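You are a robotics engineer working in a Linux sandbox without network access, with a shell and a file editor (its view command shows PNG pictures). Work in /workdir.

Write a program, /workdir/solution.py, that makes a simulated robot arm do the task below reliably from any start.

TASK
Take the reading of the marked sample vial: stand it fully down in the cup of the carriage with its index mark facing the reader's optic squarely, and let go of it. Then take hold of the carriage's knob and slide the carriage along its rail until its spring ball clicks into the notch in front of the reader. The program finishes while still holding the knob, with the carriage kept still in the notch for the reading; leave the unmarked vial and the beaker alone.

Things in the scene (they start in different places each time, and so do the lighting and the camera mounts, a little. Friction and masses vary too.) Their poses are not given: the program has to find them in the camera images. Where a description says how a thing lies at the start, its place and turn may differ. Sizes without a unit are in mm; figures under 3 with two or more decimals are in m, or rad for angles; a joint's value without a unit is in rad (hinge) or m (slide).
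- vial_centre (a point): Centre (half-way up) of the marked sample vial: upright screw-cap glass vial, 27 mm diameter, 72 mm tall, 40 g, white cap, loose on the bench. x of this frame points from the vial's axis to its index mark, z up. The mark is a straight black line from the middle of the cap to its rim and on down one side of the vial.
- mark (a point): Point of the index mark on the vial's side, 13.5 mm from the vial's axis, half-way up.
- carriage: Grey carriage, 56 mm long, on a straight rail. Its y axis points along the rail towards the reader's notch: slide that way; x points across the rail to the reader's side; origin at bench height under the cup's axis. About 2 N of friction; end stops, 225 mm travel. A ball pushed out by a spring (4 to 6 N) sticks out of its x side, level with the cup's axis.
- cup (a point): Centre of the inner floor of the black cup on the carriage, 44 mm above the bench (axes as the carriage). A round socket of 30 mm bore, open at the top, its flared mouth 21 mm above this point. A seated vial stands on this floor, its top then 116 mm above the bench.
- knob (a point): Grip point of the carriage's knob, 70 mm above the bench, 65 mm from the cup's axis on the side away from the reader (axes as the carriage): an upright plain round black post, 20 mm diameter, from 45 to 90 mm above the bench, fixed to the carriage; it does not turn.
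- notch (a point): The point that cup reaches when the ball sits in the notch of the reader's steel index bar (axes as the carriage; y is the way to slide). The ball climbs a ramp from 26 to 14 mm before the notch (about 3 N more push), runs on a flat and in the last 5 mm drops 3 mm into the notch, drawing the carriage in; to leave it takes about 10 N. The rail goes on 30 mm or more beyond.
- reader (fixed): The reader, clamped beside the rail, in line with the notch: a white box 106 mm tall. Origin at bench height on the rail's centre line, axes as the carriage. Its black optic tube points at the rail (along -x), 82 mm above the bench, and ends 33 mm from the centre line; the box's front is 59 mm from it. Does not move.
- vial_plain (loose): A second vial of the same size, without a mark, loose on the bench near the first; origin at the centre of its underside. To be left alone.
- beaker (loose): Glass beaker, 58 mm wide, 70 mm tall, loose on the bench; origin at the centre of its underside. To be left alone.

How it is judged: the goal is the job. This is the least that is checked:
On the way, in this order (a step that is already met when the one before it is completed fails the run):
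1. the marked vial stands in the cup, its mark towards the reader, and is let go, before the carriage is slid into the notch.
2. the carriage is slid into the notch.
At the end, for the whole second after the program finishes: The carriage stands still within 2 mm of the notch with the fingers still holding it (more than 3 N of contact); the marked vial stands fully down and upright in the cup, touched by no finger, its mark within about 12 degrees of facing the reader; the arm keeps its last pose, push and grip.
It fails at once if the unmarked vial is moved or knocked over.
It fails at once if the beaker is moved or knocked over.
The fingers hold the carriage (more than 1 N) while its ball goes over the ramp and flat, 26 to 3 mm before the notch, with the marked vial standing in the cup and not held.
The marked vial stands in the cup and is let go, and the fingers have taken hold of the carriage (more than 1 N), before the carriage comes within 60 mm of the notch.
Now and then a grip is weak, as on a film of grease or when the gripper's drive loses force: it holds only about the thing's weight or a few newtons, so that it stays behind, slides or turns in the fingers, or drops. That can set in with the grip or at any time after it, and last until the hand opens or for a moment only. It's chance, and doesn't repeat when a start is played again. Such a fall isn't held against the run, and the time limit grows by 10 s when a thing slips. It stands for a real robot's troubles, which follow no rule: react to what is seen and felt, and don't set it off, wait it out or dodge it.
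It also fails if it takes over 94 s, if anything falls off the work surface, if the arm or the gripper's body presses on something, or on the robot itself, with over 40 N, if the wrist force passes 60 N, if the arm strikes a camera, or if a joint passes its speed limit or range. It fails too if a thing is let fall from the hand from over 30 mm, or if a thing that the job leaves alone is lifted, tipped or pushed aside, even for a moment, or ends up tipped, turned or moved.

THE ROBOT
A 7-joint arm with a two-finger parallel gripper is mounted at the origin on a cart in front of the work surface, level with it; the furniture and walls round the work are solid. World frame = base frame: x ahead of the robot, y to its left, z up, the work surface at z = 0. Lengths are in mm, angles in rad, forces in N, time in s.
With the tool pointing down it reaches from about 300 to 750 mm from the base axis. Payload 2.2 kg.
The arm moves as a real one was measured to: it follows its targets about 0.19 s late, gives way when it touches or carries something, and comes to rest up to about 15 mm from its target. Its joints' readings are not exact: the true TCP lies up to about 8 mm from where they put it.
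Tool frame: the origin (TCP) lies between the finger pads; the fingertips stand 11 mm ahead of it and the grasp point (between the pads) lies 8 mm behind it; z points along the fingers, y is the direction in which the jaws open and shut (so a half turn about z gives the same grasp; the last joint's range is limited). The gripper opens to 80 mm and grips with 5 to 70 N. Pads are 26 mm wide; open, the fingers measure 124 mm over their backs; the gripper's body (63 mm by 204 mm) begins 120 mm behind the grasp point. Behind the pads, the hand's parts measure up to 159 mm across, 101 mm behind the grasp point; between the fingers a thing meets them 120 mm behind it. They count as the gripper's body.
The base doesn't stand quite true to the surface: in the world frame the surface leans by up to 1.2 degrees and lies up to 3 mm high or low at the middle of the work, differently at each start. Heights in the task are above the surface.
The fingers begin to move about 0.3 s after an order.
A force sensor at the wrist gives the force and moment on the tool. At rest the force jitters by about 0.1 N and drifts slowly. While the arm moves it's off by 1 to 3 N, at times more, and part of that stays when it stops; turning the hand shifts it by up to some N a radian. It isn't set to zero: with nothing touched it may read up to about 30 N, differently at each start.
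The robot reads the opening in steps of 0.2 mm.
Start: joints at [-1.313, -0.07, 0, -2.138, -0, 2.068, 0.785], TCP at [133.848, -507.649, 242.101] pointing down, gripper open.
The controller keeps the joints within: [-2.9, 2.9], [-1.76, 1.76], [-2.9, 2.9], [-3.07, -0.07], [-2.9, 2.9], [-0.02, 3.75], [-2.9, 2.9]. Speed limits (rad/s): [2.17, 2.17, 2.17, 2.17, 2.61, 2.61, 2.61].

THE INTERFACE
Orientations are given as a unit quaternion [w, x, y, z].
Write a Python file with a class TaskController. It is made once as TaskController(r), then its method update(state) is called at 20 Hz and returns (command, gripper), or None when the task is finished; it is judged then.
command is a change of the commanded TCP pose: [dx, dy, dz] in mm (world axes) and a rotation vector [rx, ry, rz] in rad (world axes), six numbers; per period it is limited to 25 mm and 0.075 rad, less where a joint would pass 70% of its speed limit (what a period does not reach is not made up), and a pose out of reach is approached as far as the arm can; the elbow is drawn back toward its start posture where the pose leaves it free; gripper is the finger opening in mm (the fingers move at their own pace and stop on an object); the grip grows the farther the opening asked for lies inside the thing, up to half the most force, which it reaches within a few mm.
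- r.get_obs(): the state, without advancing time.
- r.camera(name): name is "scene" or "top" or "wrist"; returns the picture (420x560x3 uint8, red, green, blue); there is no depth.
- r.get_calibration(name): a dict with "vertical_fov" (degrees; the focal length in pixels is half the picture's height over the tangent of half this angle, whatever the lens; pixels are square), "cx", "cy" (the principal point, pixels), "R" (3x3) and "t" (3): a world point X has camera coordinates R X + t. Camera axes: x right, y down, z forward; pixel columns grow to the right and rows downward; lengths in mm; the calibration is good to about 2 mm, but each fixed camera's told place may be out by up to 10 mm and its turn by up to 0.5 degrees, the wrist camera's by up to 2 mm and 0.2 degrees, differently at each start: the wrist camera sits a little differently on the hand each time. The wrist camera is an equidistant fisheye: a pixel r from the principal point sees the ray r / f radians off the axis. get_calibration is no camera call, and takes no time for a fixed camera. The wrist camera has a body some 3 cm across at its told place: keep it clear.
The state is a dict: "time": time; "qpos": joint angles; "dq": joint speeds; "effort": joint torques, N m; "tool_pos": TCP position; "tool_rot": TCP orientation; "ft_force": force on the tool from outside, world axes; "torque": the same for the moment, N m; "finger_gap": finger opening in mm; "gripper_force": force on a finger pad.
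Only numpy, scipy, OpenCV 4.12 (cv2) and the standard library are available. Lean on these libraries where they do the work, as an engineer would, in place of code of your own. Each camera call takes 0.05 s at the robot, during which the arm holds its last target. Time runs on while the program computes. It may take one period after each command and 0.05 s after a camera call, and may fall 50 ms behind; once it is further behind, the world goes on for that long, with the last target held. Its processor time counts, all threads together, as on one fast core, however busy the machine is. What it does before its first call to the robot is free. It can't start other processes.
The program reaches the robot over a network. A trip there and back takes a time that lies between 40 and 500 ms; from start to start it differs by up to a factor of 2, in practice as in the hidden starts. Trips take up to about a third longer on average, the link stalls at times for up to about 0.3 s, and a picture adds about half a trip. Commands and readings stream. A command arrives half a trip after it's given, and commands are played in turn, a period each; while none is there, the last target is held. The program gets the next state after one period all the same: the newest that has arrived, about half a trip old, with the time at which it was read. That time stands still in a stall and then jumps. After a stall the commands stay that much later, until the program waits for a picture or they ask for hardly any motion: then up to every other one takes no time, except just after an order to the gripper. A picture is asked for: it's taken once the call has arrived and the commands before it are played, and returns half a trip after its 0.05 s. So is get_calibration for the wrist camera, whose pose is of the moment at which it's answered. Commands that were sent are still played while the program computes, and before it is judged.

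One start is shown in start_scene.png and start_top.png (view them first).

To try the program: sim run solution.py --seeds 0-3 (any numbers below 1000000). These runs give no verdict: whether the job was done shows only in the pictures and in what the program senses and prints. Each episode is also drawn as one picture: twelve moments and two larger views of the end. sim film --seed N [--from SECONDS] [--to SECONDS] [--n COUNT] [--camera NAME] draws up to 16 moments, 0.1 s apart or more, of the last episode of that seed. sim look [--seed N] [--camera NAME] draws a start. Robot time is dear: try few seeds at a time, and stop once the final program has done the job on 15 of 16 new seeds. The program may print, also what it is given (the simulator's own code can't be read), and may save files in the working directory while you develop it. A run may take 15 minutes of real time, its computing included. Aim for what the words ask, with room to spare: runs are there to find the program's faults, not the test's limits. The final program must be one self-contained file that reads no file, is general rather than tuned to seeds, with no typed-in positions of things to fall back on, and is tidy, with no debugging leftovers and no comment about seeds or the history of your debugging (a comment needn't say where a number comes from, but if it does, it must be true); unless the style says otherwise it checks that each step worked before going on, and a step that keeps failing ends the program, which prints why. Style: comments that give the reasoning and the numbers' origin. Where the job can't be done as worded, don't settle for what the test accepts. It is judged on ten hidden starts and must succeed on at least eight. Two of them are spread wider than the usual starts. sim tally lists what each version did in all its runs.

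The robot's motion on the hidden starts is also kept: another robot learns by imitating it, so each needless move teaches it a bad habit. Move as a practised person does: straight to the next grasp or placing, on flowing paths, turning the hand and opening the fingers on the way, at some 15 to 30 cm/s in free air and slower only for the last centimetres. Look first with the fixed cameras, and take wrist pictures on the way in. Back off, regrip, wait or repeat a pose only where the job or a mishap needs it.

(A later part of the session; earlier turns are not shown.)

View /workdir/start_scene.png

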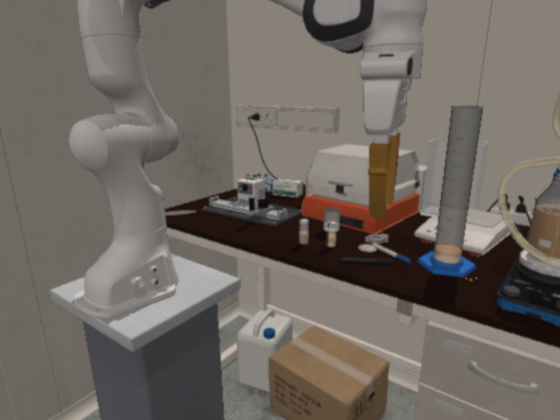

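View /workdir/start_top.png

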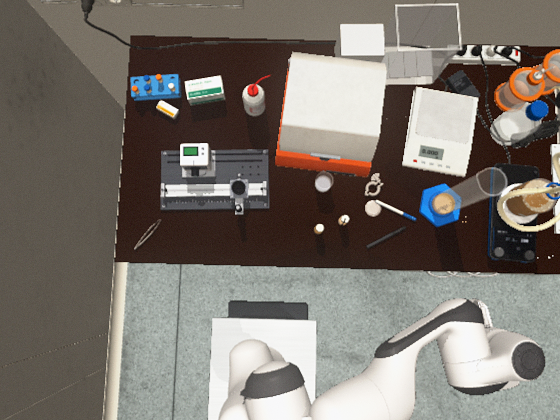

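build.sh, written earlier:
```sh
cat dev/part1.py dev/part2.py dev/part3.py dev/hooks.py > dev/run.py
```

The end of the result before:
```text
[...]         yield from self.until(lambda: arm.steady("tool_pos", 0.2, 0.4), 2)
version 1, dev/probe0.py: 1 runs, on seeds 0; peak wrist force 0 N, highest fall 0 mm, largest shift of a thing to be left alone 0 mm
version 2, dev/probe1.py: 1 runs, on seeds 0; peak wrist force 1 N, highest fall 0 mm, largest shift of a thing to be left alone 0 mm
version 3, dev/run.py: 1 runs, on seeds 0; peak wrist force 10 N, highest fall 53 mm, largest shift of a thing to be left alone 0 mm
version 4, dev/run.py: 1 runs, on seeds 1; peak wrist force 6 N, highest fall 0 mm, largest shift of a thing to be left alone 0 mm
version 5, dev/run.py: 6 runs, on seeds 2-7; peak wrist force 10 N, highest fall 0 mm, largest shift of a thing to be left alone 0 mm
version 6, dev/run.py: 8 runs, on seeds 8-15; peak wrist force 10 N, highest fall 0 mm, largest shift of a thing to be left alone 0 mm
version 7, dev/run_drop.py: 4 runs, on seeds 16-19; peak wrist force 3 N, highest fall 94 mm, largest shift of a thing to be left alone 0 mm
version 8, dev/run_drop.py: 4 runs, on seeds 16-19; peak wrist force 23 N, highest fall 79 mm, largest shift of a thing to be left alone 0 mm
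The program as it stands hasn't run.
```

```bash
cd /workdir; sh dev/build.sh; sim run dev/run.py --seeds 20,21,23,36 2>&1 | tail -90
```

```text
    16.37 cupfit 0.97
    16.37 way 0.4 -1.73
    16.37 carriage [ 0.71  1.42 -0.41] 1.3 [ 0.28  0.71 43.35] 0.72 -3.38
    In the notch (+0.4 mm), mark -3.4 degrees from the reader.
    LOG /workdir/dev/logs/18118040.pkl delay 3
seed 21: ran (27.88 s, 0.29 s of it while the program computed)
  peaks (forces smoothed over 0.04 s; joint_speed as a share of its limit): {'wrist_N': 7.6, 'joint_speed': 0.49}
  printed:
    0.27 rig -9.8 [549.01 188.66   0.  ] 161.03
    0.27 yaw [-105.   190.2] 0.01
    2.62 vial [ 348.65 -269.75    5.86] [-12.75 -11.45   5.86] 0.86 2.89 2.79
    4.22 grip 24.33 34.99 [ 0.06  1.7  -2.15]
    4.44 held [0.08 1.75 2.43] 0.9 2.88 [ 0.51  0.39 41.41]
    8.41 track 0.0 0.0 1.0 [1.] -1.0 0.0 1.06
    8.41 cupfit 0.98
    8.41 cup [541.56 168.81   2.1 ] [ 5.3  -8.41 -3.76] 2.0
    10.11 mouth [ 0.48 -0.34 25.31]
    10.71 floor True -0.22 [-1.33  0.42  6.25] peak [ 0.28 -0.93 -0.54] [0.98 0.74 7.78]
    13.82 cupfit 0.9
    13.82 way 157.4 161.03
    13.82 carriage [-0.66  3.65  0.13] 1.5 [ 1.33  1.76 43.77] 0.94 6.83
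    At 13.8 s: the vial does not stand right in the cup.
    15.93 grip 24.33 34.97 [-1.02 -0.12 -2.79]
    16.14 held [ 0.97  1.53 -0.15] 0.85 -0.03 [ 1.37 -1.63 43.44]
    17.51 track 0.0 0.0 0.81 [0.81] 0.0 -0.02 0.87
    17.51 cupfit 0.98
    17.51 cup [540.6  170.44   1.26] [-0.31 -2.02 -0.97] 1.1
    19.36 mouth [ 0.23  0.33 25.3 ]
    19.96 floor True 0.11 [-0.29  1.01  3.6 ] peak [-0.39  1.91  2.74] [2.56 1.04 8.11]
    22.02 cupfit 0.92
    22.02 way 157.15 157.4
    22.02 carriage [0.09 2.16 1.3 ] 1.6 [ 1.41  0.15 43.64] 0.94 -0.1
    23.62 grip 17.33 35.0 [-1.    1.11 -3.3 ]
    26.27 load 0.35 -3.15 -0.03 17.33 35.01
    26.48 cupfit 0.95
    26.48 way 0.18 -4.44
    26.48 carriage [ 1.11  1.63 -1.45] 1.9 [ 1.25  0.44 43.28] 0.9 -0.95
    In the notch (+0.2 mm), mark -1.0 degrees from the reader.
    LOG /workdir/dev/logs/18134190.pkl delay 3
seed 23: ran (20.22 s, 0.13 s of it while the program computed)
  peaks (forces smoothed over 0.04 s; joint_speed as a share of its limit): {'wrist_N': 8.42, 'joint_speed': 0.49}
  printed:
    0.32 rig -9.4 [590.56 171.78  -0.  ] 161.3
    0.32 yaw [ 20.  105.6] 0.98
    3.35 vial [ 528.96 -201.01    4.6 ] [-3.35  0.48  4.6 ] 0.9 -2.01 -2.01
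    4.90 grip 24.33 34.96 [-0.18 -0.72 -0.99]
    5.14 held [0.33 0.87 2.97] 0.82 -2.0 [ 0.48 -0.73 42.45]
    8.22 track 0.0 0.0 0.81 [0.81] 0.0 0.02 0.88
    8.22 cupfit 0.96
    8.22 cup [592.23 167.19   5.17] [ 5.02 -5.08  0.57] 1.3
    9.82 mouth [ 1.11 -1.97 26.48]
    10.53 floor True -2.11 [-1.64  1.54  6.09] peak [-2.08  1.87  4.73] [0.99 0.39 5.89]
    14.31 cupfit 1.0
    14.31 way 159.8 161.3
    14.31 carriage [-4.37  6.25 -0.11] 1.5 [ 0.39  0.97 43.89] 0.83 1.12
    15.97 grip 17.17 35.0 [-0.73  1.77 -0.78]
    18.62 load 0.87 -3.23 -0.12 17.17 35.01
    18.86 cupfit 1.0
    18.86 way 0.39 -2.36
    18.86 carriage [1.02 1.43 0.24] 1.8 [ 0.42  0.89 43.9 ] 0.68 0.75
    In the notch (+0.4 mm), mark +0.8 degrees from the reader.
    LOG /workdir/dev/logs/18121147.pkl delay 4
seed 36: ran (18.72 s, 0.15 s of it while the program computed)
  peaks (forces smoothed over 0.04 s; joint_speed as a share of its limit): {'wrist_N': 9.62, 'joint_speed': 0.38}
  printed:
    0.22 rig -3.0 [522.33 162.16   0.  ] 158.45
    0.22 yaw [ -5. -33.] 0.0
    2.54 vial [ 347.78 -245.01    1.4 ] [-0.34 -0.91  1.4 ] 0.89 0.58 0.52
    4.74 grip 24.33 34.96 [ 0.5  -0.03 -0.76]
    4.92 held [ 1.67 -1.32  2.26] 0.81 0.58 [ 0.99  1.13 43.  ]
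    8.04 track 0.0 0.0 0.9 [0.9] -1.0 0.0 0.93
    8.04 cupfit 0.99
    8.04 cup [531.87 159.59   2.75] [ 9.88 -1.66  1.35] 1.9
    9.79 mouth [ 0.45 -0.26 26.63]
    10.49 floor True -2.15 [-2.53  0.46  8.71] peak [-1.08  0.29  2.16] [0.12 0.94 5.85]
    12.95 cupfit 0.96
    12.95 way 154.7 158.45
    12.95 carriage [-0.18  1.11  0.55] 2.1 [ 1.56  0.26 43.27] 0.93 0.8
    14.55 grip 17.33 35.0 [-1.08  1.23 -2.24]
    17.20 load -0.39 -2.99 0.86 17.33 35.0
    17.38 cupfit 1.0
    17.38 way 0.07 -4.31
    17.38 carriage [ 0.41  1.7  -0.85] 2.3 [ 1.26  0.74 43.24] 0.9 0.55
    In the notch (+0.1 mm), mark +0.5 degrees from the reader.
    LOG /workdir/dev/logs/18119673.pkl delay 3
seed 20 drawn, picture: /workdir/pics/film_30_20.png
seed 21 drawn, picture: /workdir/pics/film_30_21.png
seed 23 drawn, picture: /workdir/pics/film_30_23.png
seed 36 drawn, picture: /workdir/pics/film_30_36.png
4 run
```

```bash
cd /workdir; cat dev/show.py dev/lib.py; python3 dev/show.py 18134190 8 14 0.2
```

View /workdir/dev/m.png

```text
import sys,pickle,cv2,numpy as np,glob,os
from scipy.spatial.transform import Rotation as Ro
np.set_printoptions(precision=1,suppress=True,linewidth=200,floatmode='fixed')
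fn=sys.argv[1]; fn=max(glob.glob('dev/logs/*.pkl'),key=os.path.getmtime) if fn=='last' else f'dev/logs/{fn}.pkl'
L=pickle.load(open(fn,'rb'))
ims=[p['im'][...,::-1].copy() for p in L['pics']]
for i,p in zip(ims,L['pics']): cv2.putText(i,'%.1f'%p['st']['time'],(5,20),0,.6,(0,255,0),2)
while len(ims)%3: ims.append(0*ims[0])
cv2.imwrite('dev/m.png',np.vstack([np.hstack(ims[i:i+3]) for i in range(0,len(ims),3)]))
if len(sys.argv)>2:
    a,b,k=float(sys.argv[2]),float(sys.argv[3]),int(sys.argv[4])
    for st,w,s,o,g in L['log'][::k]:
        if a<=st['time']<=b:
            e=(Ro.from_quat(st['tool_rot'],scalar_first=True)*Ro.from_euler('x',np.pi).inv()).as_euler('ZYX',degrees=True)
            print('%.2f'%st['time'],'wish',w[:3],'err',st['tool_pos']-w[:3],'off',o[:3],'ang',e,'F',st['ft_force'],'%.0f %.1f %.1f'%(g,st['finger_gap'],st['gripper_force']))
import sys,pickle,glob,os; sys.path.insert(0,'dev')
exec(open('dev/part1.py').read()); exec(open('dev/part2.py').read()); exec(open('dev/part3.py').read())
np.set_printoptions(precision=2,suppress=True,linewidth=200,legacy='1.25')
def mk(p):
    v=View(p['im'],dict(vertical_fov=60,cx=p['pp'][0],cy=p['pp'][1]),p['R'],p['C'],p['name']=='wrist'); v.focal=p['f']; v.tcp=p.get('tcp'); v.tool=p.get('tool'); return v
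def ld(n): return pickle.load(open(f'dev/logs/{n}.pkl','rb'))
def ortho(v,o,a,z,xr,yr,st=.25):
    Y,X=np.meshgrid(np.arange(yr[1],yr[0],-st),np.arange(xr[1],xr[0],-st)); return v.colours(o+z*UP+X[...,None]*heading(a)+Y[...,None]*heading(a+np.pi/2))[...,::-1].clip(0,255).astype('u1')
Traceback (most recent call last):
  File "/workdir/dev/show.py", line 11, in <module>
    a,b,k=float(sys.argv[2]),float(sys.argv[3]),int(sys.argv[4])
                                                ~~~^^^^^^^^^^^^^
ValueError: invalid literal for int() with base 10: '0.2'
```

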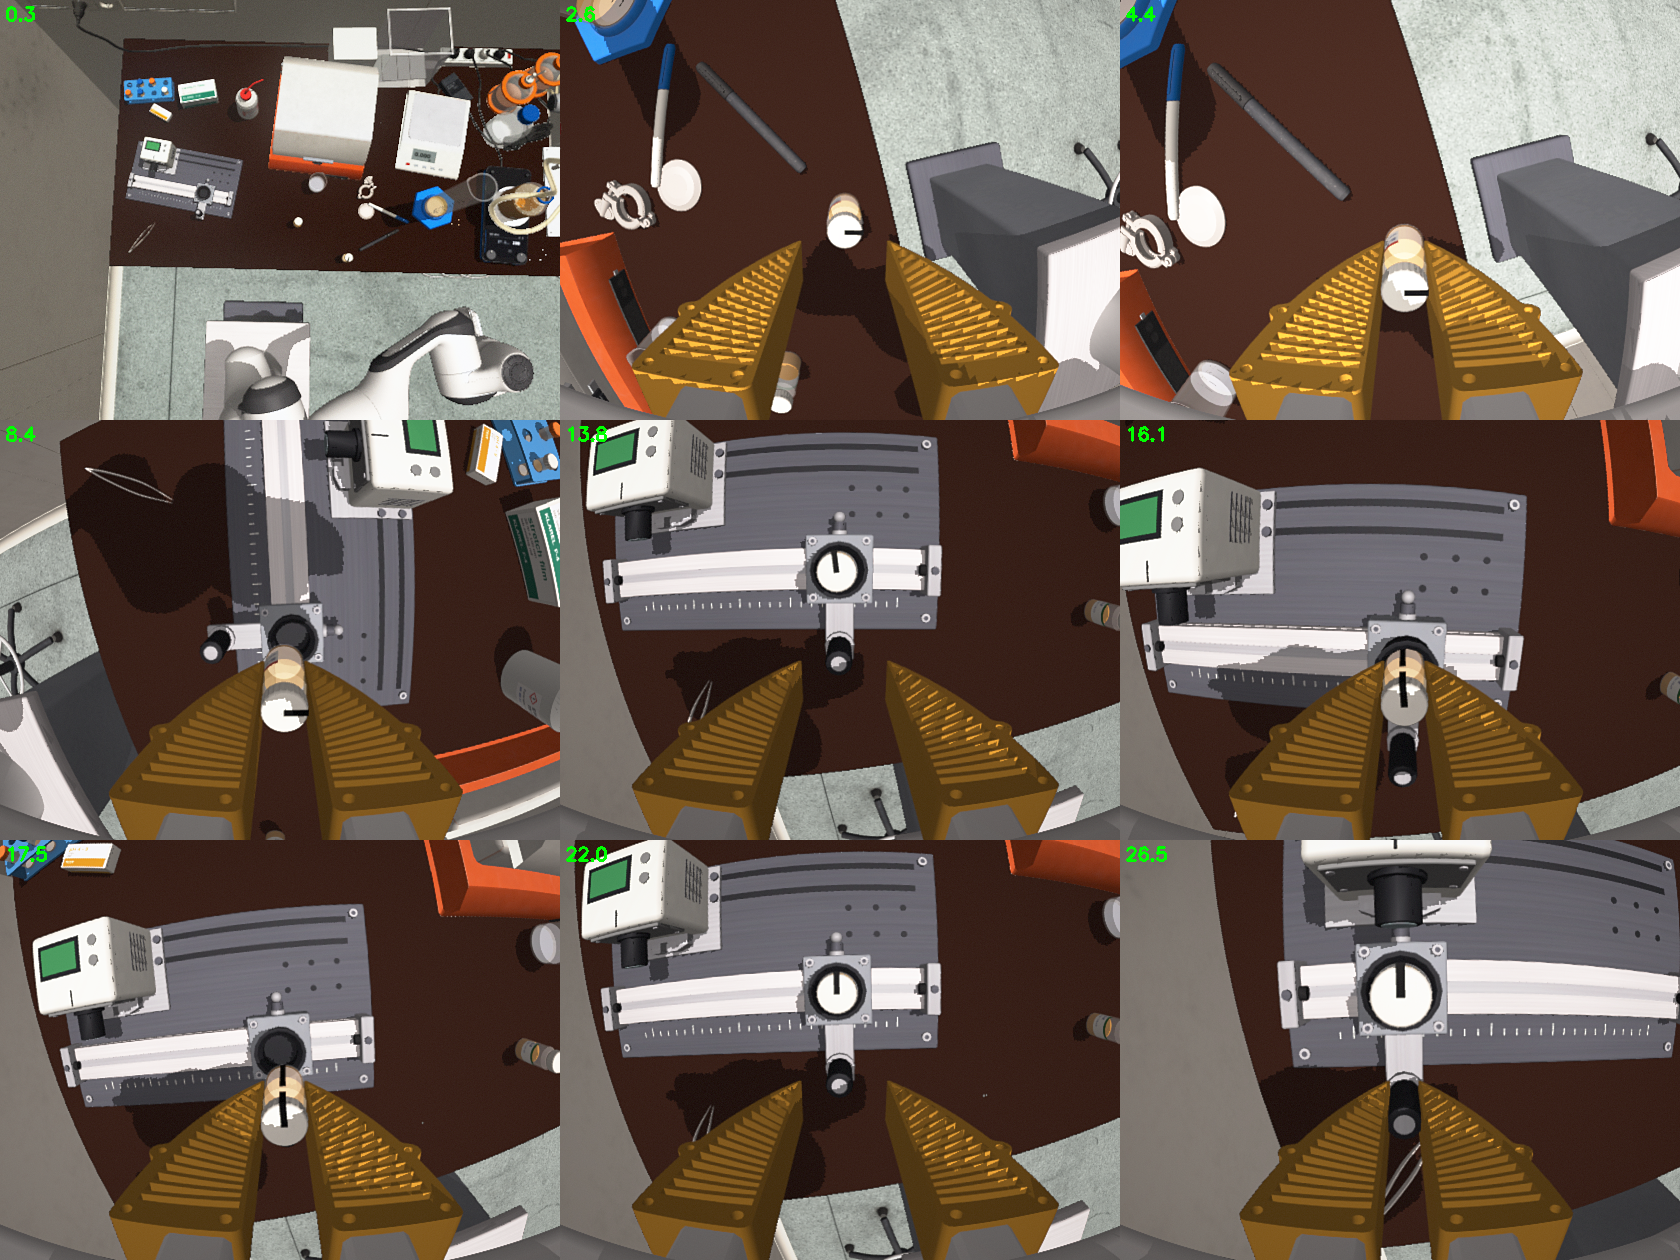

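```bash
cd /workdir; python3 dev/show.py 18134190 7.6 12.4 3; python3 - <<'E'
exec(open('dev/lib.py').read())
log=lambda *a:None
L=ld(18134190)
for st,w,s,o,g in L['log'][::4]:
    if 8<st['time']<12: print(round(st['time'],2), np.degrees(w[3:]), np.degrees(s[3:]), st['qpos'], st['torque'])
E
```

```text
7.74 wish [532.1 161.7 157.3] err [-21.3 -51.4   0.9] off [ 1.2 -2.7 -0.2] ang [56.4  0.0  0.4] F [-7.2  5.6 -0.9] 10 24.3 35.0
7.89 wish [533.8 165.7 157.3] err [-12.8 -30.7   0.8] off [ 1.2 -2.6 -0.4] ang [66.5 -0.0  0.3] F [-7.6  7.1 -0.3] 10 24.3 35.0
8.04 wish [533.8 165.8 157.3] err [ -5.0 -10.9  -0.0] off [ 1.3 -2.6 -0.4] ang [74.1 -0.1  0.3] F [-8.5  5.6 -1.7] 10 24.3 35.0
8.19 wish [534.0 165.8 157.2] err [-1.4 -0.3 -1.0] off [ 1.3 -3.2 -0.2] ang [77.9 -0.1  0.3] F [-7.1  5.9 -1.5] 10 24.3 35.0
8.61 wish [539.8 168.5 154.9] err [-5.2 -1.8  1.5] off [ 1.1 -3.8 -0.2] ang [79.4 -0.0  0.3] F [-7.9  5.1 -1.3] 10 24.3 35.0
8.76 wish [541.2 169.2 147.3] err [-6.4 -2.7  9.1] off [ 1.1 -3.9 -0.2] ang [79.5 -0.0  0.3] F [-8.1  5.1 -1.5] 10 24.3 35.0
8.91 wish [541.2 169.2 137.4] err [-3.8 -1.8 18.7] off [ 1.2 -3.9 -0.2] ang [80.5 -0.1  0.2] F [-7.8  5.1 -0.5] 10 24.3 35.0
9.06 wish [541.2 169.2 127.5] err [-2.7 -1.6 23.9] off [ 1.7 -3.8 -0.2] ang [81.0  0.1  0.4] F [-8.3  4.7 -0.8] 10 24.3 35.0
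9.21 wish [541.2 169.2 119.9] err [-1.2 -1.1 23.2] off [ 2.1 -3.7 -0.2] ang [81.2  0.1  0.4] F [-7.4  6.4 -1.1] 10 24.3 35.0
9.36 wish [541.2 169.2 116.6] err [-0.3 -0.9 16.1] off [ 2.1 -3.7 -0.2] ang [81.2  0.1  0.4] F [-8.1  5.5 -1.2] 10 24.3 35.0
9.51 wish [541.2 169.2 112.3] err [ 0.2 -0.9 10.6] off [ 2.1 -3.7 -0.2] ang [81.3  0.1  0.5] F [-6.9  5.5 -0.9] 10 24.3 35.0
9.66 wish [541.2 169.2 107.1] err [ 0.4 -0.9  9.7] off [ 2.0 -3.6 -0.2] ang [81.3  0.2  0.6] F [-7.3  5.4 -1.3] 10 24.3 35.0
9.81 wish [541.2 169.2 102.0] err [ 0.8 -0.9 11.6] off [ 1.9 -3.6 -0.2] ang [81.3  0.2  0.5] F [-8.1  5.6 -1.4] 10 24.3 35.0
9.96 wish [541.2 169.2  96.8] err [ 0.8 -0.9 13.0] off [ 1.7 -3.5 -0.2] ang [81.3  0.2  0.4] F [-7.4  4.8 -1.9] 10 24.3 35.0
10.11 wish [541.2 169.2  91.6] err [ 0.7 -1.0 13.2] off [ 1.6 -3.5 -0.2] ang [81.3  0.3  0.4] F [-7.6  5.3 -0.7] 10 24.3 35.0
10.26 wish [541.2 169.2  86.4] err [ 0.5 -1.1 13.0] off [ 1.6 -3.5 -0.2] ang [81.3  0.3  0.4] F [-8.2  4.7 -0.8] 10 24.3 35.0
10.41 wish [541.2 169.2  81.5] err [ 0.3 -0.8 12.6] off [ 1.6 -3.5 -0.2] ang [81.3  0.3  0.4] F [-8.0  5.9 -0.9] 10 24.3 35.0
10.56 wish [541.2 169.2  79.5] err [ 0.3 -0.6  9.5] off [ 1.6 -3.5 -0.2] ang [81.4  0.3  0.4] F [-7.6  5.3 -1.3] 10 24.3 35.0
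10.71 wish [541.2 169.2  79.5] err [1.0 0.1 7.7] off [ 1.6 -3.5 -0.2] ang [81.4  0.3  0.2] F [-8.9  5.4  3.7] 52 24.3 35.0
10.86 wish [541.2 169.2  81.8] err [1.1 0.2 5.5] off [ 1.6 -3.5 -0.2] ang [81.5  0.4  0.2] F [-9.6  5.6  5.6] 52 24.3 35.0
11.01 wish [541.2 169.2  84.9] err [1.1 0.3 2.2] off [ 1.6 -3.5 -0.2] ang [81.5  0.4  0.1] F [-9.9  5.7  7.1] 52 24.3 35.0
11.16 wish [541.2 169.2  85.3] err [1.1 0.3 2.0] off [ 1.6 -3.5 -0.2] ang [81.6  0.5  0.1] F [-8.5  5.9  1.9] 52 26.1 3.4
11.31 wish [541.2 169.2  86.8] err [ 1.5 -1.0  0.5] off [ 1.6 -3.5 -0.2] ang [81.5  0.6  0.1] F [-7.4  5.0 -0.9] 52 39.3 0.0
11.46 wish [541.2 169.2 102.9] err [  1.8  -2.3 -15.8] off [ 1.6 -3.5 -0.2] ang [81.4  0.6  0.0] F [-7.9  5.4 -0.9] 52 50.9 0.0
11.61 wish [541.2 169.2 126.8] err [  1.9  -2.4 -39.6] off [ 1.6 -3.5 -0.2] ang [81.4  0.7  0.0] F [-7.9  5.5 -1.0] 52 52.0 0.0
11.76 wish [540.7 169.2 136.9] err [  2.8  -2.7 -44.8] off [ 0.8 -2.5 -0.2] ang [81.7  0.8  0.0] F [-8.1  5.6 -2.0] 52 52.0 0.0
11.91 wish [537.6 169.8 137.1] err [  7.3  -4.1 -26.6] off [ 0.0 -1.6 -0.1] ang [81.9  1.0 -0.1] F [-7.9  5.0 -2.1] 52 52.0 0.0
12.06 wish [531.4 170.8 137.1] err [14.2 -5.7 -5.8] off [-0.3 -0.6  0.1] ang [81.7  1.1 -0.5] F [-8.1  5.9  0.9] 52 52.0 0.0
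12.21 wish [524.1 172.0 137.1] err [20.8 -6.3  3.0] off [-0.5  0.1 -1.0] ang [78.8  1.0 -1.0] F [-7.7  5.4  0.1] 52 52.0 0.0
12.36 wish [516.7 173.3 137.1] err [22.0 -7.2  1.8] off [-0.6  0.9 -1.8] ang [72.1  1.2 -0.9] F [-7.8  5.1 -0.8] 52 52.0 0.0
8.04 [80.01  1.12] [80.67  1.16  0.5 ] [ 0.04  0.11  0.25 -2.15 -0.03  2.26 -0.2 ] [-0.16 -0.21 -0.33]
8.51 [80.41  1.12] [81.01  1.16  0.52] [ 0.07  0.13  0.24 -2.12 -0.04  2.25 -0.27] [-0.28 -0.19 -0.35]
8.71 [82.15  1.12] [82.72  0.72 -0.35] [ 0.07  0.13  0.24 -2.12 -0.04  2.25 -0.27] [-0.27 -0.18 -0.36]
8.91 [82.15  1.12] [81.57  0.9  -0.67] [ 0.08  0.14  0.22 -2.11 -0.04  2.25 -0.29] [-0.26 -0.22 -0.34]
9.11 [82.15  1.12] [81.47  0.91 -0.68] [ 0.1   0.16  0.21 -2.11 -0.04  2.26 -0.3 ] [-0.27 -0.19 -0.35]
9.31 [82.15  1.12] [81.47  0.92 -0.72] [ 0.11  0.18  0.19 -2.11 -0.04  2.28 -0.3 ] [-0.26 -0.2  -0.35]
9.51 [82.15  1.12] [81.47  0.92 -0.72] [ 0.13  0.21  0.18 -2.12 -0.05  2.31 -0.3 ] [-0.27 -0.19 -0.36]
9.71 [82.15  1.12] [81.47  0.91 -0.71] [ 0.14  0.22  0.16 -2.12 -0.05  2.32 -0.3 ] [-0.26 -0.2  -0.35]
9.91 [82.15  1.12] [81.47  0.91 -0.71] [ 0.15  0.22  0.15 -2.12 -0.05  2.34 -0.3 ] [-0.26 -0.2  -0.35]
10.11 [82.15  1.12] [81.47  0.9  -0.71] [ 0.17  0.23  0.14 -2.13 -0.05  2.35 -0.3 ] [-0.27 -0.2  -0.35]
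10.31 [82.15  1.12] [81.48  0.9  -0.7 ] [ 0.18  0.25  0.13 -2.13 -0.05  2.37 -0.3 ] [-0.16 -0.16 -0.35]
10.51 [82.15  1.12] [81.48  0.9  -0.72] [ 0.19  0.26  0.12 -2.14 -0.05  2.38 -0.3 ] [-0.13 -0.15 -0.35]
10.71 [82.15  1.12] [81.48  0.91 -0.72] [ 0.2   0.26  0.11 -2.14 -0.05  2.39 -0.3 ] [-0.25  0.21 -0.35]
10.91 [82.15  1.12] [81.77  1.37  0.05] [ 0.2   0.26  0.1  -2.14 -0.05  2.4  -0.3 ] [-0.18  0.5  -0.35]
11.11 [82.15  1.12] [82.05  1.34  0.17] [ 0.21  0.26  0.1  -2.14 -0.05  2.4  -0.3 ] [-0.12  0.43 -0.35]
11.31 [82.15  1.12] [82.15  1.32  0.18] [ 0.22  0.26  0.09 -2.14 -0.05  2.4  -0.3 ] [-0.25 -0.2  -0.35]
11.51 [82.15  1.12] [82.78  1.22  0.12] [ 0.22  0.26  0.08 -2.14 -0.05  2.4  -0.3 ] [-0.25 -0.17 -0.34]
11.71 [81.94  1.12] [81.84  1.33  0.1 ] [ 0.22  0.26  0.08 -2.14 -0.05  2.39 -0.3 ] [-0.23 -0.19 -0.34]
11.91 [76.92  1.06] [76.9   0.95 -0.56] [ 0.23  0.23  0.08 -2.12 -0.05  2.34 -0.31] [-0.23 -0.18 -0.34]
```

```bash
cd /workdir; cat > dev/t_rel.py <<'E'
exec(open('dev/lib.py').read())
log=lambda *a:None
for fn in sorted(glob.glob('dev/logs/*.pkl'),key=os.path.getmtime)[int(sys.argv[1]):]:
    L=pickle.load(open(fn,'rb'))
    if len(L['pics'])<6 or L['pics'][1].get('tcp') is None: continue
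    try:
        rig=find_rig(mk(L['pics'][0]))
        lg=L['log']; t3=L['pics'][3]['st']['time']
        i=next(k for k,e in enumerate(lg) if e[0]['time']>t3 and e[0]['finger_gap']>25.2)
        j=next(k for k,e in enumerate(lg) if e[0]['time']>t3+1.0)
        F0=np.mean([e[0]['ft_force'] for e in lg[i+4:i+7]],0); F=np.mean([e[0]['ft_force'] for e in lg[i-2:i]],0)-F0
        R=Rotation.from_quat(lg[i][0]['tool_rot'],scalar_first=True).as_matrix()
        out=[]
        for p in L['pics'][4:6]:
            v=mk(p); g=at_height(v.tcp,lg[i][0]['tool_pos'][2]-86)+65*heading(rig.angle)
            cup=find_cup(v,g,g+44*UP); a=rail_angle(v,cup,rig.angle)
            foot=fit_outline(v,cup+44*UP,CAP_RINGS,True,1.).foot
            out.append(np.degrees(wrap(read_mark(v,foot)-a)))
        v=mk(L['pics'][3]); h=mk(L['pics'][2])
        print(fn[-12:-4],'F tool',F@R,'marks',np.array(out),'handyaw-rail %.0f'%np.degrees(wrap(np.arctan2(R[1,0],R[0,0])-rig.angle)), 'spring', (lg[i+6][0]['tool_pos']-lg[i-2][0]['tool_pos'])@R)
    except Exception as e: print(fn,'x',repr(e)[:50])
E
python3 dev/t_rel.py 0
```

```text
16698327 F tool [ 0.41 -1.37 -2.03] marks [-0.25  1.94] handyaw-rail 28 spring [-0.91  3.07 -1.18]
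16928387 F tool [-1.84 -0.5  -4.12] marks [-4.4  -5.62] handyaw-rail -10 spring [1.72 3.77 0.24]
16937623 F tool [-1.92  0.81 -3.65] marks [-0.06  0.06] handyaw-rail -14 spring [0.31 0.56 0.02]
16938986 F tool [-0.52  0.26 -1.67] marks [2.89 2.46] handyaw-rail -72 spring [2.54 0.02 0.34]
dev/logs/16940058.pkl x StopIteration()
16989913 F tool [-0.7  -1.02 -3.96] marks [1.14 1.2 ] handyaw-rail 56 spring [-0.42  0.43 -0.02]
16993822 F tool [-1.63  0.92 -4.03] marks [-2.06  1.47] handyaw-rail -42 spring [1.86 1.12 0.  ]
17426458 F tool [-2.52  1.24 -6.41] marks [4.11 5.98] handyaw-rail -48 spring [3.66 0.95 2.14]
17434322 F tool [-2.01  0.5  -5.73] marks [-0.84 -0.42] handyaw-rail -3 spring [0.52 1.27 0.07]
17437633 F tool [-0.97 -0.53 -4.11] marks [ 2.9  -0.37] handyaw-rail 0 spring [0.03 1.91 0.1 ]
17443100 F tool [-2.2  -0.52 -4.19] marks [-0.11  0.19] handyaw-rail -40 spring [2.72 3.59 0.23]
17471974 F tool [-2.55  0.67 -6.54] marks [-0.69 -0.63] handyaw-rail -12 spring [0.91 1.5  0.04]
17479265 F tool [-2.34 -0.73 -5.54] marks [-2.67  1.69] handyaw-rail 5 spring [1.16 4.37 0.32]
17484539 F tool [-1.46  1.76 -3.89] marks [1.93 1.31] handyaw-rail -83 spring [4.15 0.34 0.16]
17495115 F tool [ 0.03 -1.44 -4.44] marks [-1.91 -0.77] handyaw-rail 88 spring [-1.64  0.6   0.16]
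dev/logs/17653730.pkl x TypeError("'NoneType' object is not subscriptable"
dev/logs/17665058.pkl x TypeError("unsupported operand type(s) for +: 'Non
dev/logs/17901696.pkl x TypeError("unsupported operand type(s) for +: 'Non
dev/logs/17905878.pkl x TypeError("unsupported operand type(s) for +: 'Non
dev/logs/17915438.pkl x TypeError("'NoneType' object is not subscriptable"
dev/logs/17915925.pkl x TypeError("'NoneType' object is not subscriptable"
18118040 F tool [-1.11 -0.46 -4.89] marks [-2.74 -3.44] handyaw-rail 6 spring [0.29 2.07 0.09]
18119673 F tool [-1.62  0.46 -4.75] marks [0.8  0.56] handyaw-rail -37 spring [3.01 2.26 0.44]
18121147 F tool [ 1.75 -0.68 -4.66] marks [1.12 0.86] handyaw-rail 135 spring [-4.51 -1.75  0.27]
dev/logs/18134190.pkl x TypeError("unsupported operand type(s) for +: 'Non
```

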